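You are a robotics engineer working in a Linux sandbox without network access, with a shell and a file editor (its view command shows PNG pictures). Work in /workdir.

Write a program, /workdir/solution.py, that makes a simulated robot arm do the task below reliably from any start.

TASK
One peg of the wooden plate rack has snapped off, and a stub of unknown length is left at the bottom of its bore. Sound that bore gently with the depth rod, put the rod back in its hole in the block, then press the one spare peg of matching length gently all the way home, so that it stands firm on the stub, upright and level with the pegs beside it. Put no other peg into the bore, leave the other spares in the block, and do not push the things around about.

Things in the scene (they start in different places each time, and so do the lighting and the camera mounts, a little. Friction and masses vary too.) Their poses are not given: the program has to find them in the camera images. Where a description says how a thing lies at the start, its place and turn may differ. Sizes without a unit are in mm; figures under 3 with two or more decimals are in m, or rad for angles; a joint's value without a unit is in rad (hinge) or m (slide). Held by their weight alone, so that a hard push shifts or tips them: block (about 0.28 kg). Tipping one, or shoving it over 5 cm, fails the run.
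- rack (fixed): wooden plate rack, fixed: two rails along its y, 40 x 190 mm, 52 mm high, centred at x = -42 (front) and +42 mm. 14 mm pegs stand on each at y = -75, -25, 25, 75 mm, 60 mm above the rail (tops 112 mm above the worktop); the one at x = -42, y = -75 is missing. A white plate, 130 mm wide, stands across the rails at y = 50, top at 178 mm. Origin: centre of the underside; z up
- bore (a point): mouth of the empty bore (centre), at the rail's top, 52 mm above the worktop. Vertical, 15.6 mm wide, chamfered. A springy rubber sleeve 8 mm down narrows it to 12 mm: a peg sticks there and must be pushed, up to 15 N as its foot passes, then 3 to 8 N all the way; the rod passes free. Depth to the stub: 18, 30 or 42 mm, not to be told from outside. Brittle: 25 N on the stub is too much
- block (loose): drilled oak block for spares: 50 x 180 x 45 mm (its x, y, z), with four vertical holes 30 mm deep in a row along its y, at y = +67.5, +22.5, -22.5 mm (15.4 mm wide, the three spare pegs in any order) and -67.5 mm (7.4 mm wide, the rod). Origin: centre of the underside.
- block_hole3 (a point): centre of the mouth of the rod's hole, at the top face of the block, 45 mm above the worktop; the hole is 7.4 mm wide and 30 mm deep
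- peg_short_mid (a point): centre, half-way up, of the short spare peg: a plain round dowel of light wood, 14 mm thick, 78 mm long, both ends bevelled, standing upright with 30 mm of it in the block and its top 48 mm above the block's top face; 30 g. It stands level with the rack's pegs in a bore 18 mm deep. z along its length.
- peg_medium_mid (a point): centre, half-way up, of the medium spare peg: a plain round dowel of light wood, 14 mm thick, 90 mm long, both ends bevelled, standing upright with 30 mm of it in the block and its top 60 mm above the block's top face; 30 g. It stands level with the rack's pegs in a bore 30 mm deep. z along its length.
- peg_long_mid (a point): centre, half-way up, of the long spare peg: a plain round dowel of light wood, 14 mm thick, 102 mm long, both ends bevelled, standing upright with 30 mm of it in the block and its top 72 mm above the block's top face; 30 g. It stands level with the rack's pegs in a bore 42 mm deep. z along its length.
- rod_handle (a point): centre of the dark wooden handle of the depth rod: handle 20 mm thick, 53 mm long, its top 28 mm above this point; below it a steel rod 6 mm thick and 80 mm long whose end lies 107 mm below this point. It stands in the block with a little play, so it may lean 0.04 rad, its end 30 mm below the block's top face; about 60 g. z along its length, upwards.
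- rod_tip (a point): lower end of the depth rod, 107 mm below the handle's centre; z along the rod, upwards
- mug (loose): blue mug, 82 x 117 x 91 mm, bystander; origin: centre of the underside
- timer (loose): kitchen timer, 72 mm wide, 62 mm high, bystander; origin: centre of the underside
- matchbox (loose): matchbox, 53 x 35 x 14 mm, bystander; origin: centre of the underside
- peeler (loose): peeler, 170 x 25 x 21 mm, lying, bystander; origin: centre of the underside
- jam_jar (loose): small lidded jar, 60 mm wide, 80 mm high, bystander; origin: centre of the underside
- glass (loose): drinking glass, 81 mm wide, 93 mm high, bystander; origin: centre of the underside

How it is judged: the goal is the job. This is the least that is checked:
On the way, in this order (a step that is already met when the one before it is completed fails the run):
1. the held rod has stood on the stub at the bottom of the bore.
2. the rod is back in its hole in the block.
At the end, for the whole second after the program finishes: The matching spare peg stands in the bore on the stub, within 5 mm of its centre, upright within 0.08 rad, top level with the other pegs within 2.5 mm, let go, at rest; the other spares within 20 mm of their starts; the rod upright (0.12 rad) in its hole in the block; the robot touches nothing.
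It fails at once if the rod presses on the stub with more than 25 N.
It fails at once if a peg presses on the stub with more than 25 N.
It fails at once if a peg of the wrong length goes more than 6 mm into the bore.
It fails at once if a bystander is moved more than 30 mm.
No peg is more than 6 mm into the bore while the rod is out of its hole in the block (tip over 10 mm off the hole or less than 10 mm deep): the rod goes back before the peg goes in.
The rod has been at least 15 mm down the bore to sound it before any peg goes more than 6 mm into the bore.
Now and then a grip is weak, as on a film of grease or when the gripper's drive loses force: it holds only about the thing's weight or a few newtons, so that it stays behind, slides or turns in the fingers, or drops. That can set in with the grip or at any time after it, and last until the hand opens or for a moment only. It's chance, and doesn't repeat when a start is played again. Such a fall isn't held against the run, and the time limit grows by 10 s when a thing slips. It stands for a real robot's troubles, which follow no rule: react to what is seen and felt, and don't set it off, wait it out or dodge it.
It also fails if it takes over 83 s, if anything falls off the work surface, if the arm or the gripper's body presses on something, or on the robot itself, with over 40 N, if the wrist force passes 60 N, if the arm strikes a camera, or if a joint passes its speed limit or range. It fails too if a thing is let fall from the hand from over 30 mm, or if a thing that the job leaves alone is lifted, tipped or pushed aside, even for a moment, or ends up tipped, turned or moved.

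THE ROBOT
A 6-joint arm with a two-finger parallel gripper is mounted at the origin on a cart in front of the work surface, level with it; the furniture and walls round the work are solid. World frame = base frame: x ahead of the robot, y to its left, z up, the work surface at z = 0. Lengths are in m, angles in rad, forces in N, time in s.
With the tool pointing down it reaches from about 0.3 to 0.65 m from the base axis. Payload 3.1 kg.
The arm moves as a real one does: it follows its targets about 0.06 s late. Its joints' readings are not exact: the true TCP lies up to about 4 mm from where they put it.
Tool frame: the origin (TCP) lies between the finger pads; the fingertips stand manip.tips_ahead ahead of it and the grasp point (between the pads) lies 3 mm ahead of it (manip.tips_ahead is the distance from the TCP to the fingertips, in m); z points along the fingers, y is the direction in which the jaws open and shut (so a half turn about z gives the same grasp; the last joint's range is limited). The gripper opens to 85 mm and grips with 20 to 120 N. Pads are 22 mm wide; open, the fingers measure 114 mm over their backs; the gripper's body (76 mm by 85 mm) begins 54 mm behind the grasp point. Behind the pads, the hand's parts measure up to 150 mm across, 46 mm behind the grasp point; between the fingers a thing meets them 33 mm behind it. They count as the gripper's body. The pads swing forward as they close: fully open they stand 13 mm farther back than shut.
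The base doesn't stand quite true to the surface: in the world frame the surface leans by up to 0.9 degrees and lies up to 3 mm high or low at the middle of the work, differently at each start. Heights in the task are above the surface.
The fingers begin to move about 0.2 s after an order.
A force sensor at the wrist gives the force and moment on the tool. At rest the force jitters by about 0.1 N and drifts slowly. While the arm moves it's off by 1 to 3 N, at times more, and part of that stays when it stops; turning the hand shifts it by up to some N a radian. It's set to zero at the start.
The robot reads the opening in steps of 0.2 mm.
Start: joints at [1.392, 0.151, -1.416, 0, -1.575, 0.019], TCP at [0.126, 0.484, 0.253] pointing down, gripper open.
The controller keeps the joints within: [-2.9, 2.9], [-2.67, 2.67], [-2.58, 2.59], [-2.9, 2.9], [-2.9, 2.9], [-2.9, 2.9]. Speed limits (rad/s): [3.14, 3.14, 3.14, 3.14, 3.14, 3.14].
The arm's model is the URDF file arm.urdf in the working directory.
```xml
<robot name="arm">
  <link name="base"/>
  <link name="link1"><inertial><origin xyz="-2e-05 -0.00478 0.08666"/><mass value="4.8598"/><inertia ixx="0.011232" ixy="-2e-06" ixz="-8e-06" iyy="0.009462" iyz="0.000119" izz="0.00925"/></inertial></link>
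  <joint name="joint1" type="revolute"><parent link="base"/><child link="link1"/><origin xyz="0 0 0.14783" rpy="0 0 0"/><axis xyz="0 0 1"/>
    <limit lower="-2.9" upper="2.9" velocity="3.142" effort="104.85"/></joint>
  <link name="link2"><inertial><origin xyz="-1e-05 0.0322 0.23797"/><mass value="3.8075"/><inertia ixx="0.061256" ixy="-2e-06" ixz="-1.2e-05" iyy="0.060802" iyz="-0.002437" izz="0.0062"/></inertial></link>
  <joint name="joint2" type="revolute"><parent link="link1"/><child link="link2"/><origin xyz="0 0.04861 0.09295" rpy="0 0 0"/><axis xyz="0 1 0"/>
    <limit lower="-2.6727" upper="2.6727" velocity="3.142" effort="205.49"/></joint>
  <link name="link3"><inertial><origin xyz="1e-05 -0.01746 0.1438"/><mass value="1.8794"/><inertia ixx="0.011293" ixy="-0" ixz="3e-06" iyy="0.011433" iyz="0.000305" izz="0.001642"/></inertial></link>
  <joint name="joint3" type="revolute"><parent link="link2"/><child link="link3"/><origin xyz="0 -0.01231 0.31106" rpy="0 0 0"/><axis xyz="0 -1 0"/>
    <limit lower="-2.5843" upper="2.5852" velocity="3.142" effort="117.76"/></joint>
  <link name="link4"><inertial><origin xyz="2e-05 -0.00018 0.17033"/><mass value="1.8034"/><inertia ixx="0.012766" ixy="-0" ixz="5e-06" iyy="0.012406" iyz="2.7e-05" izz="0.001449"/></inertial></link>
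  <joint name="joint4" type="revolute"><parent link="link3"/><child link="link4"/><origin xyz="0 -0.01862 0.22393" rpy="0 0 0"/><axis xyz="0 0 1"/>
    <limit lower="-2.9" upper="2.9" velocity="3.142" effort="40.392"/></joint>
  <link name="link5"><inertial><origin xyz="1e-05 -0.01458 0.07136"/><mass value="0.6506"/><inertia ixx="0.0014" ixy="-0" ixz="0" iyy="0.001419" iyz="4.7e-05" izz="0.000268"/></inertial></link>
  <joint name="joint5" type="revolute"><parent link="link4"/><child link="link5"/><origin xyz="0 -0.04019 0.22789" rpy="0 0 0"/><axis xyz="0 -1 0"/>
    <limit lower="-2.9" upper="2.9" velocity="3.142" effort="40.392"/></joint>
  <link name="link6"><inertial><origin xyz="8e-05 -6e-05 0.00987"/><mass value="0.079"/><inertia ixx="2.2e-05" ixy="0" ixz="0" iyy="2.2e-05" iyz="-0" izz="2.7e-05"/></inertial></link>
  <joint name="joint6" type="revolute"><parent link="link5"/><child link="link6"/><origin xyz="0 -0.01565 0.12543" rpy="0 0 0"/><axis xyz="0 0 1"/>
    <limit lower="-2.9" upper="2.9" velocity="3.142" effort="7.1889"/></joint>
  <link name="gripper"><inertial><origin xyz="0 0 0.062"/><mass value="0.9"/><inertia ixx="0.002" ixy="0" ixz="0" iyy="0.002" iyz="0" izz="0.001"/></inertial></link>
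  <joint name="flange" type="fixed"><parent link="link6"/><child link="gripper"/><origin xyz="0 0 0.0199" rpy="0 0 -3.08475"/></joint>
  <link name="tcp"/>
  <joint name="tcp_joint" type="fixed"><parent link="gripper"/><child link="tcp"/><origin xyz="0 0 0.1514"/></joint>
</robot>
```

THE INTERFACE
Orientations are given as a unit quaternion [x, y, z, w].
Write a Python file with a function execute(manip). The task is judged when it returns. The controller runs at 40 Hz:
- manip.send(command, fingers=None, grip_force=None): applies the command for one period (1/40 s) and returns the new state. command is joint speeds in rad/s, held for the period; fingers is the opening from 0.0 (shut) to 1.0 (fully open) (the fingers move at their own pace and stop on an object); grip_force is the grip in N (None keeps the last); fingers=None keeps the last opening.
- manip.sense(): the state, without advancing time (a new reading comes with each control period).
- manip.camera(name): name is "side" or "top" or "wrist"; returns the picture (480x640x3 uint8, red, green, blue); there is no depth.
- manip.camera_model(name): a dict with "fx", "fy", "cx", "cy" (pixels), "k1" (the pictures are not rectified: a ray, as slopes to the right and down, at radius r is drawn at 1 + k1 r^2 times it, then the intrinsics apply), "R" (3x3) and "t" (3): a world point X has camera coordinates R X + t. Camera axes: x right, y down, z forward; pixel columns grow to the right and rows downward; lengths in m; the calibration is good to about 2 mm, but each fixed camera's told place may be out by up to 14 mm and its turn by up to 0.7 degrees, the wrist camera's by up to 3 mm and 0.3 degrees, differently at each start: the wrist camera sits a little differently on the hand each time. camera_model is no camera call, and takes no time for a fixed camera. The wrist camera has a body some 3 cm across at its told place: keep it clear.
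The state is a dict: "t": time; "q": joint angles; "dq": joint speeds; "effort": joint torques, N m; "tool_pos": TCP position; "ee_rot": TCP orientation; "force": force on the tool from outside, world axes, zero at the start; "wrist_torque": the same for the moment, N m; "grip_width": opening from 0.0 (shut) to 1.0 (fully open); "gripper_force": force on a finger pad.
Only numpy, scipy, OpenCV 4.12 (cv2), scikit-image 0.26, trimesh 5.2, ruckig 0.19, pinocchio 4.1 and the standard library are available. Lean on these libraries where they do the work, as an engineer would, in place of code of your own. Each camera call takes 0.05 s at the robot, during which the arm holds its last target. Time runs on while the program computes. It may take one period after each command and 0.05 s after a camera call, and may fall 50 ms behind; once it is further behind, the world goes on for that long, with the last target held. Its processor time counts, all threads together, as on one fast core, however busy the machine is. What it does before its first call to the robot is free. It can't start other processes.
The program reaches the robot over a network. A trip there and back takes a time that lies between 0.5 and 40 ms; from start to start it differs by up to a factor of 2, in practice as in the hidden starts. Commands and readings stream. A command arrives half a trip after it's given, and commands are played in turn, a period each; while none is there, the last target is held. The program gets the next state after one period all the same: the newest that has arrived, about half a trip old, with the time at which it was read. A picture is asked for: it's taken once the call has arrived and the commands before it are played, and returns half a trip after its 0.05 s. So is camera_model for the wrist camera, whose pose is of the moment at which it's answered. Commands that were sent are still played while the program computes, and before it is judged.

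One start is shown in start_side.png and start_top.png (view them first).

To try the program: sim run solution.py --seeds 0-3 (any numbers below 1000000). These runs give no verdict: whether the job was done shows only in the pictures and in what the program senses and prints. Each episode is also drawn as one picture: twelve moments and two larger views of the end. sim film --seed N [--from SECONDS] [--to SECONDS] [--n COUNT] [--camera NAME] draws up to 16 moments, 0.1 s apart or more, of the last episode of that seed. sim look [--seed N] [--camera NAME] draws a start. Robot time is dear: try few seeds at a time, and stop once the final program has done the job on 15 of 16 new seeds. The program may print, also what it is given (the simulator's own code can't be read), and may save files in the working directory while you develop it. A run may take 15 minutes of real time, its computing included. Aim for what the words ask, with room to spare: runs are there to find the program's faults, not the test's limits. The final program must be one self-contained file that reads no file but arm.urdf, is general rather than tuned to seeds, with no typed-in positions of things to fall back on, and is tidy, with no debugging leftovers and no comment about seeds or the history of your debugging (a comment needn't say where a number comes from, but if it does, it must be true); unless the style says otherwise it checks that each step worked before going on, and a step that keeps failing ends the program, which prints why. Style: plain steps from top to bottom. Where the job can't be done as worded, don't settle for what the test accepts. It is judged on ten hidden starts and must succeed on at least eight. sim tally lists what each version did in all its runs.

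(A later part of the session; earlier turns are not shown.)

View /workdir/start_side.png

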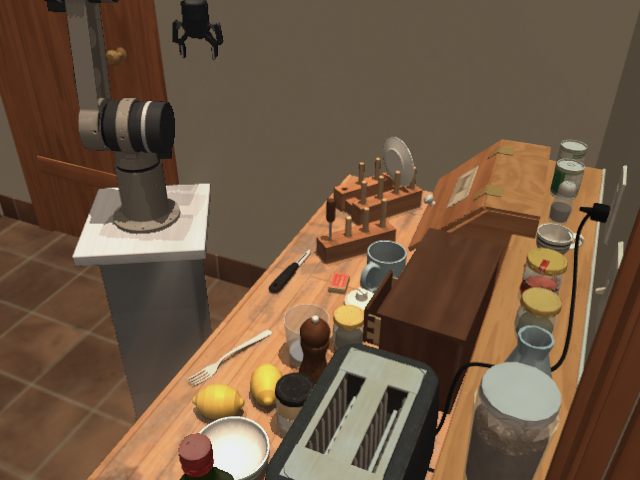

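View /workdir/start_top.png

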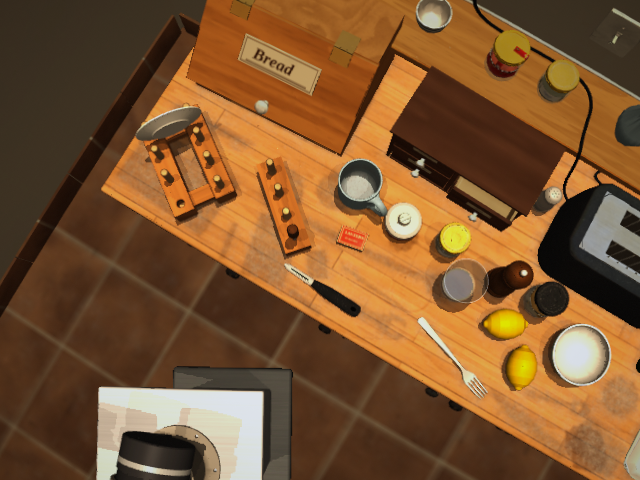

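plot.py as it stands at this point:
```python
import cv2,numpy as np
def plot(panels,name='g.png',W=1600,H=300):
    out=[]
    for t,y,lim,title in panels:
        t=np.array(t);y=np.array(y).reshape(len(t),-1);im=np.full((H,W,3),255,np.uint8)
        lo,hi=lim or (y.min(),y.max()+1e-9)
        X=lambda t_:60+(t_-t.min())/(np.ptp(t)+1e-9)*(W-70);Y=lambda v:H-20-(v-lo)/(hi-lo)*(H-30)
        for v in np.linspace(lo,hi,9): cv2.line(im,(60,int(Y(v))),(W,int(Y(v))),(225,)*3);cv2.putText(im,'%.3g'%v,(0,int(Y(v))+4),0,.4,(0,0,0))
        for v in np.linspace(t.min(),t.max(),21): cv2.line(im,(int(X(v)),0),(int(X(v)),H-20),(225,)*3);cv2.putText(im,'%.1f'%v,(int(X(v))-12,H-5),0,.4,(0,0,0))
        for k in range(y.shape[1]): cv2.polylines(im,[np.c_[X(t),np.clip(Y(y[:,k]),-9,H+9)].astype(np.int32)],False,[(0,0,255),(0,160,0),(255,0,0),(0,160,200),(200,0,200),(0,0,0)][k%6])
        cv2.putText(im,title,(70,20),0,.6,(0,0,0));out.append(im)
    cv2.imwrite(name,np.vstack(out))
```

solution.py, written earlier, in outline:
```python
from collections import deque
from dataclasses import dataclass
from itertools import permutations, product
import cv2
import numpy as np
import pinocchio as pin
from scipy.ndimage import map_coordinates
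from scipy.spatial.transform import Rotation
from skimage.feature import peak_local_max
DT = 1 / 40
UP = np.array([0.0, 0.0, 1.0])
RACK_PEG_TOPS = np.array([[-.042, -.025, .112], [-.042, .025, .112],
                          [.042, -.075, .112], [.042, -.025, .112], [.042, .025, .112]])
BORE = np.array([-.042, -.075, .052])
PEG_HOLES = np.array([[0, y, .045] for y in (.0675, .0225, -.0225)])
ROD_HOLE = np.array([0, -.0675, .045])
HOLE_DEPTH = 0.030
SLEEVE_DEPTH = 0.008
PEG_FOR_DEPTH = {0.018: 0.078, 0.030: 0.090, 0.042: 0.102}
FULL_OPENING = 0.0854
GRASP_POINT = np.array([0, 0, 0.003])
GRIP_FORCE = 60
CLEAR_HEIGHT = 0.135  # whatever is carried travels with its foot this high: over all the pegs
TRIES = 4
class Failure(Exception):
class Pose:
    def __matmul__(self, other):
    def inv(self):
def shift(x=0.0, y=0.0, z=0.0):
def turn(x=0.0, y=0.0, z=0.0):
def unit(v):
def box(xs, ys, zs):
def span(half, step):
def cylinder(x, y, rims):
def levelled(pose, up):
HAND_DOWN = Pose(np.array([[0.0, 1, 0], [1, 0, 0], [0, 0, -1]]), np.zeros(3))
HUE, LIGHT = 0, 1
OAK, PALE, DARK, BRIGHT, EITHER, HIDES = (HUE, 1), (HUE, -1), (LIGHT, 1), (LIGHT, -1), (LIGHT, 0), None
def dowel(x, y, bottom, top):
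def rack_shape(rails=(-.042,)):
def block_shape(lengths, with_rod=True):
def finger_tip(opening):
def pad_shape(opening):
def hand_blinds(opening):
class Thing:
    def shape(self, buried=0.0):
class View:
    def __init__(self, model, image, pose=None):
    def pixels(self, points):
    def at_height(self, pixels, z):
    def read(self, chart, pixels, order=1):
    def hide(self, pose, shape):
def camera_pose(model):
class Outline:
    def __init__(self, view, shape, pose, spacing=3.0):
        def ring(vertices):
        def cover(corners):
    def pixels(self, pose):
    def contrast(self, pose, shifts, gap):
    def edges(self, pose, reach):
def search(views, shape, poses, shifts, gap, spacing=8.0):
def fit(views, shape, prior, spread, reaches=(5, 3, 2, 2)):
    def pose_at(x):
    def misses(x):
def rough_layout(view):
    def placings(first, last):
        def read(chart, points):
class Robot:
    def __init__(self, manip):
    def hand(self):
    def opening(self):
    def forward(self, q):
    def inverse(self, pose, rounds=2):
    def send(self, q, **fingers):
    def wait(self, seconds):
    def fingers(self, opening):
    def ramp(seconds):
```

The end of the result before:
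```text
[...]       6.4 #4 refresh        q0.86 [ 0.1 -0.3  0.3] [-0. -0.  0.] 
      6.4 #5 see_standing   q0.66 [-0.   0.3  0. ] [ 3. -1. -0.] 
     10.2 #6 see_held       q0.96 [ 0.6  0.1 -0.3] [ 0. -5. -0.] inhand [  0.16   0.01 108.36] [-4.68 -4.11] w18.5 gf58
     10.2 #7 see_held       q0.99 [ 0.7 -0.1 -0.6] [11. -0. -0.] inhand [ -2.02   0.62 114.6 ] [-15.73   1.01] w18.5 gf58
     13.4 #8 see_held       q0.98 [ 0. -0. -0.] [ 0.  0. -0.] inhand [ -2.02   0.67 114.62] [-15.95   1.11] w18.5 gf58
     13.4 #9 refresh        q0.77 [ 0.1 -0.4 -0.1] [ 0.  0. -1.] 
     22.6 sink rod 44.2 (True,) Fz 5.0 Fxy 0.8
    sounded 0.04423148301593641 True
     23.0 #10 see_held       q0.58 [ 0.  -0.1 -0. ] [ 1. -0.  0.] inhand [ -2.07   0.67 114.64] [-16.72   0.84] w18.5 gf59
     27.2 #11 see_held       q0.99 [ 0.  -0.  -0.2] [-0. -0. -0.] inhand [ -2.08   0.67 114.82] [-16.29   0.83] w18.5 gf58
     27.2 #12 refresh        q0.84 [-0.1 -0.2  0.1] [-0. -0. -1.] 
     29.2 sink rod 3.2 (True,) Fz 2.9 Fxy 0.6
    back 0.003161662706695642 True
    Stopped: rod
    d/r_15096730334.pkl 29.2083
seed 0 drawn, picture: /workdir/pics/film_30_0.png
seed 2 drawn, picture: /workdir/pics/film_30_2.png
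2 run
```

```bash
cd /workdir; cat > vw.py <<'E'
import sys,pickle,cv2,numpy as np
from solution import *
def load(n): return pickle.load(open(f'd/r_{n}.pkl','rb'))
def mkview(L,rec):
    i,bl,R,p=rec; m,im=L['imgs'][i][:2]; v=View(m,im,Pose(R,p)); v.blinds=bl; v.raw=im; return v
def draw(v,shape,pose,k=3,size=(150,200),crop=True):
    im=cv2.resize(v.raw[...,::-1],None,fx=k,fy=k,interpolation=cv2.INTER_CUBIC)
    o=Outline(v,shape,pose);e,t=o.edges(pose,2);px=o.pixels(pose)
    for p,q,w in zip(px,e,t):
        cv2.circle(im,tuple(np.round((p+.5)*k-.5).astype(int)),1,(0,255,0) if w>.5 and np.linalg.norm(p-q)<1.2 else (255,0,0),-1)
    c=(px.min(0)+px.max(0))/2 if len(px) else np.array([360,280]); x,y=np.clip(c-np.array(size)/2,0,[640-size[0],480-size[1]]).astype(int)
    return im[y*k:(y+size[1])*k,x*k:(x+size[0])*k].copy()
def sheet(ims,n=4):
    while len(ims)%n: ims.append(ims[0]*0)
    cv2.imwrite('m.png',np.vstack([np.hstack(ims[i:i+n]) for i in range(0,len(ims),n)]))
if __name__=='__main__':
    ims=[]
    for a in sys.argv[1:]:
        n,ks=a.split(':');L=load(n)
        for k in ks.split(','):
            who,t,vs,shape,R,p,q,_,_=L['fits'][int(k)]
            im=draw(mkview(L,vs[-1]),shape,Pose(R,p));cv2.putText(im,f'{k} {who} {q:.2f}',(5,20),0,.6,(255,255,255),2);ims.append(im)
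    sheet(ims)
E
cat > pl.py <<'E'
import sys,numpy as np
from vw import load
from plot import plot
P=[]
for a in sys.argv[1:]:
    n,t0,t1=a.split(':');L=[l for l in load(n)['log'] if float(t0)<l[2]['t']<float(t1)];t=[l[2]['t'] for l in L]
    P+=[(t,[l[2]['force'] for l in L],None,a+' F'),(t,[np.r_[1e3*(l[2]['tool_pos']-L[-1][2]['tool_pos']),1e3*(l[1]-L[-1][1])[2]] for l in L],None,'pos')]
plot(P,H=260)
E
python vw.py 15156156791:5,6,9,13,14,15,17,19 15096730334:5,6,7,11; python pl.py 15156156791:20:23 15156156791:34.4:39 15156156791:41:53
```

View /workdir/m.png

View /workdir/g.png

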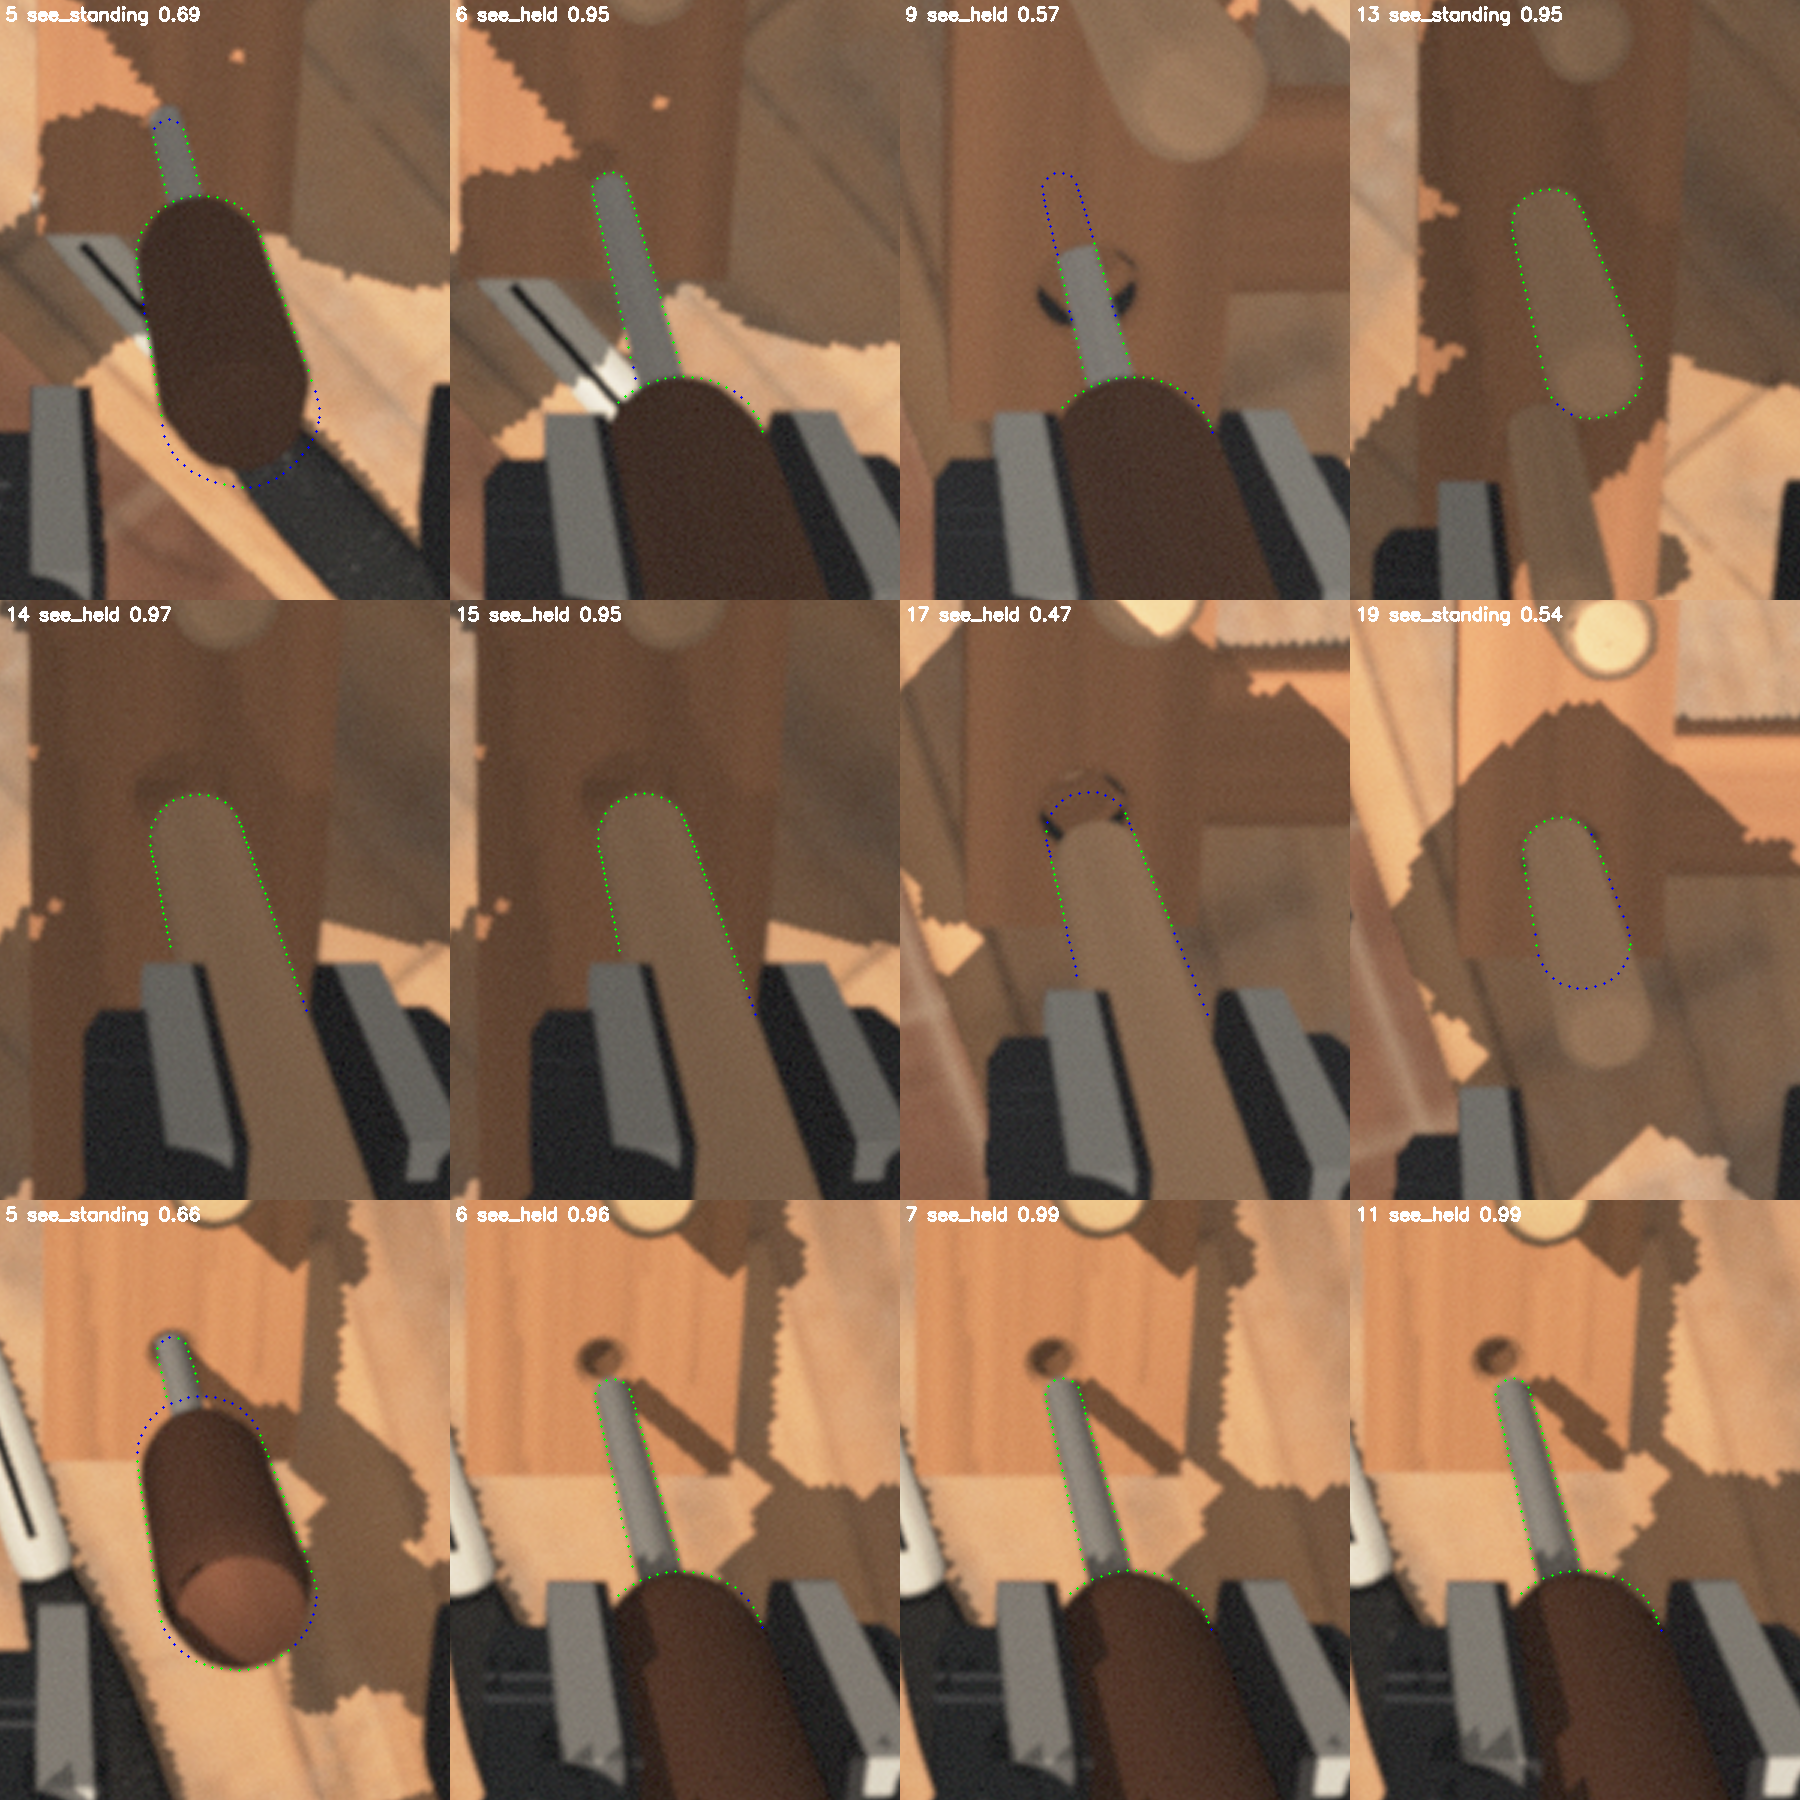

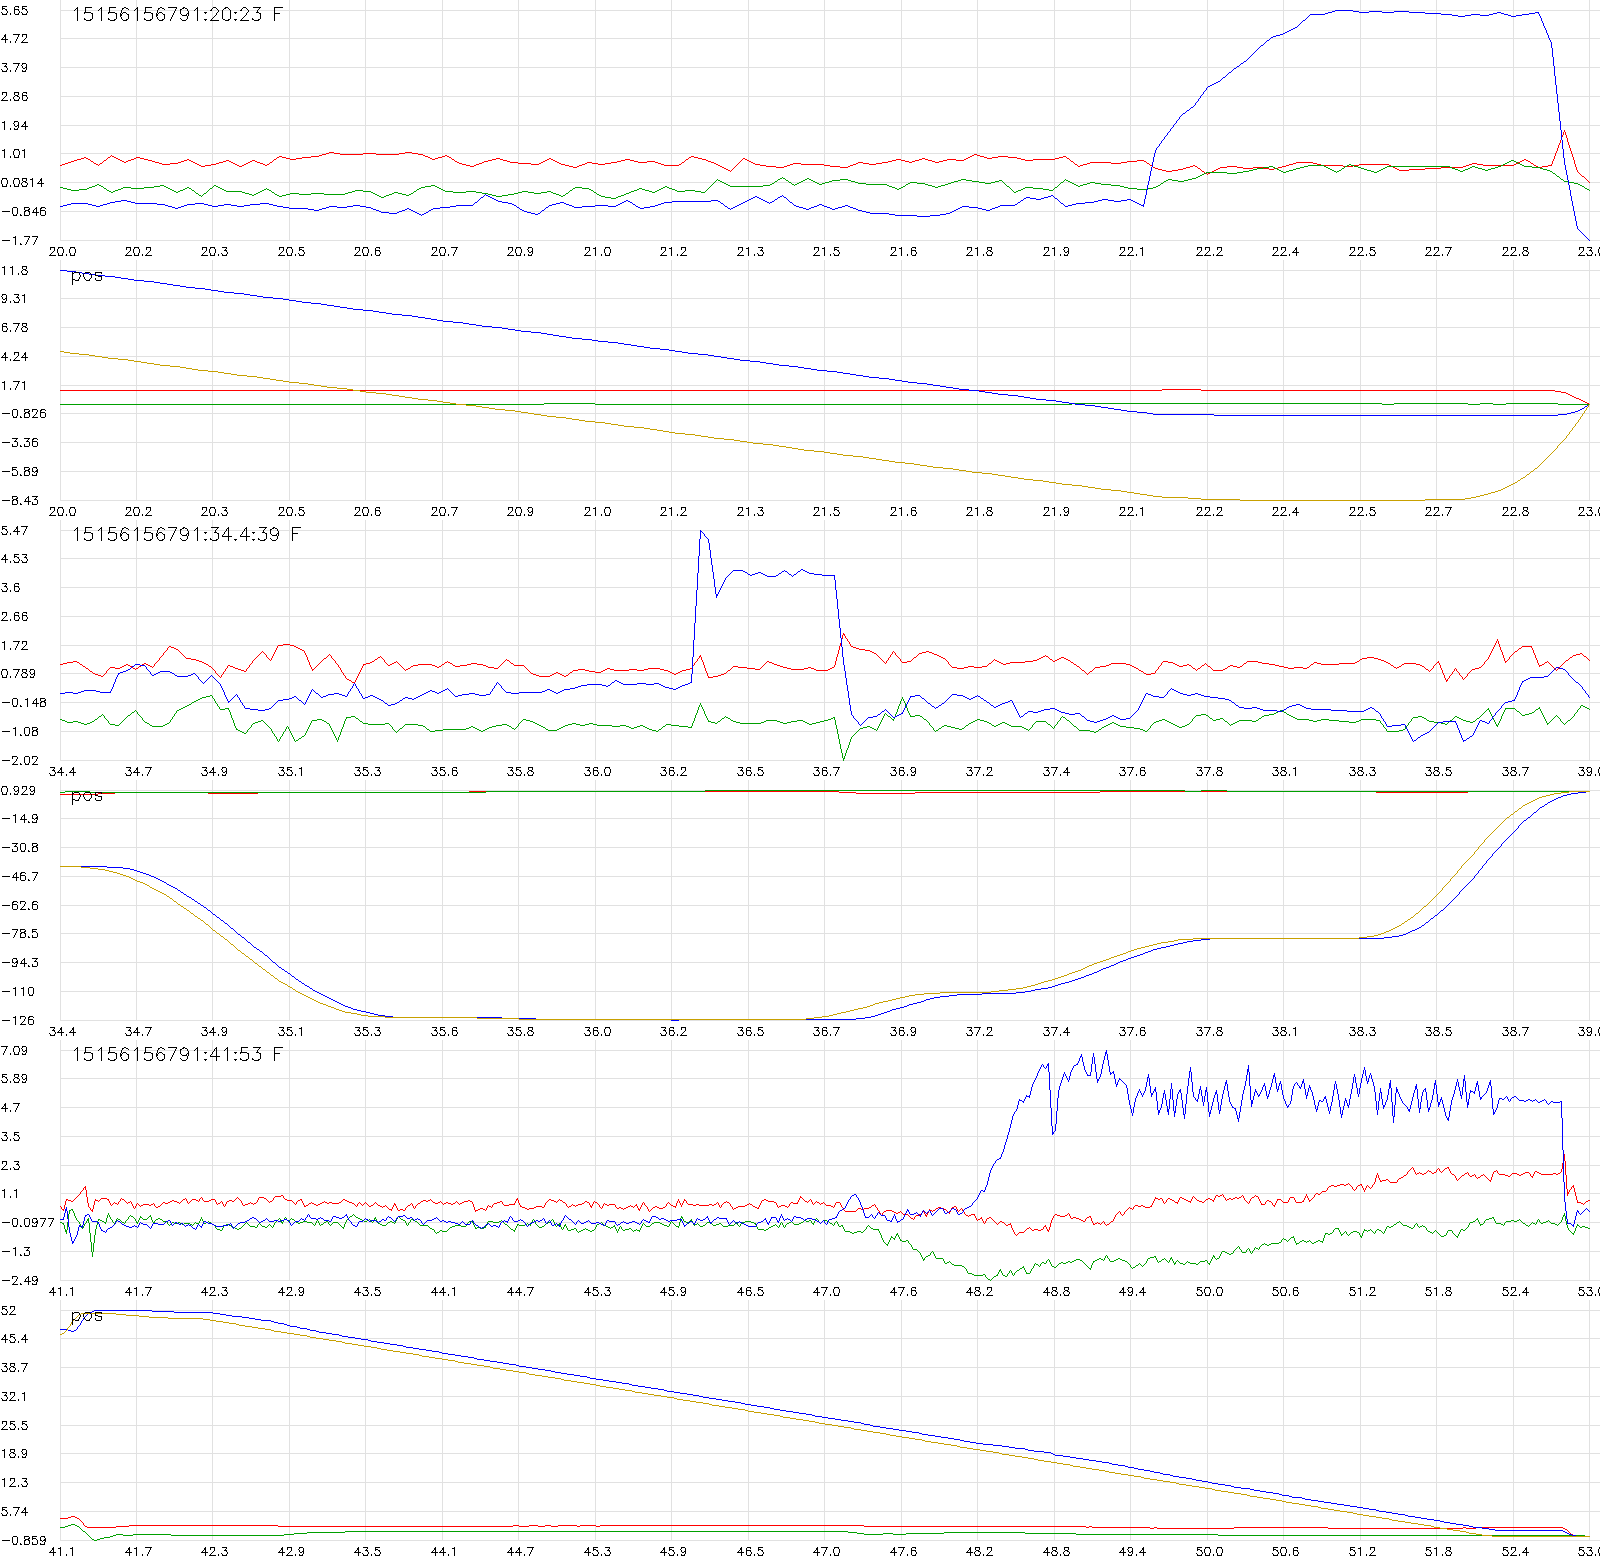

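```bash
cd /workdir; cat > t8.py <<'E'
from vw import *
from scipy.optimize import minimize
np.set_printoptions(precision=2,suppress=True,linewidth=200)
sets=[]
for n in ('15156156791','15096730334'):
    L=load(n);F=L['fits'];vs=[mkview(L,r) for r in F[3][2]+F[4][2]];b=Pose(F[3][4],F[3][5])
    sets.append((vs,b@shift(0,-.0675,.015)))
def shape(g):
    return [(cylinder(0,0,[(.003,.03),(.003,.085)]),PALE),(cylinder(0,0,np.array([(g[0],82),(g[5],82+g[1]),(g[5],135-g[2]),(g[3],135-g[4]),(2,135)])*1e-3),DARK)]
def cost(g,show=False):
    c=0;ims=[]
    for vs,f in sets:
        sh=shape(g);p,q=fit(vs,sh,f,[.0005,.0005,.0003,.03,.03,1e-4],(10,7,5,3,3))
        for v in vs:
            o=Outline(v,sh,p);e,t=o.edges(p,4);m=((e-o.pixels(p))*o.normals).sum(1);c+=np.sum(t*np.log1p((m/.7)**2))/t.sum()
            if show: ims.append(draw(v,sh,p,k=5,size=(110,160)))
        if show: d=f.inv()@p;print(q,d.p*1e3,pin.log3(d.R)*1e3)
    if show: sheet(ims,3)
    return c
x0=np.array([7,4,5,7,2,10.])
r=minimize(cost,x0,method='Nelder-Mead',options=dict(maxfev=250,initial_simplex=np.vstack([x0,x0+np.diag([1.5,2,2,1.5,1,.3])])));print(r.x,r.fun);cost(r.x,True)
E
python t8.py
```

View /workdir/m.png

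```text
[ 7.98  7.81  6.7   7.41 -1.12 10.07] 1.8117809893204972
0.8774452917632604 [ 0.01  0.07 -0.16] [31.27 -0.27  0.  ]
0.914186352201169 [-0.05  0.26 -0.2 ] [ 0.11 -0.57  0.  ]
```

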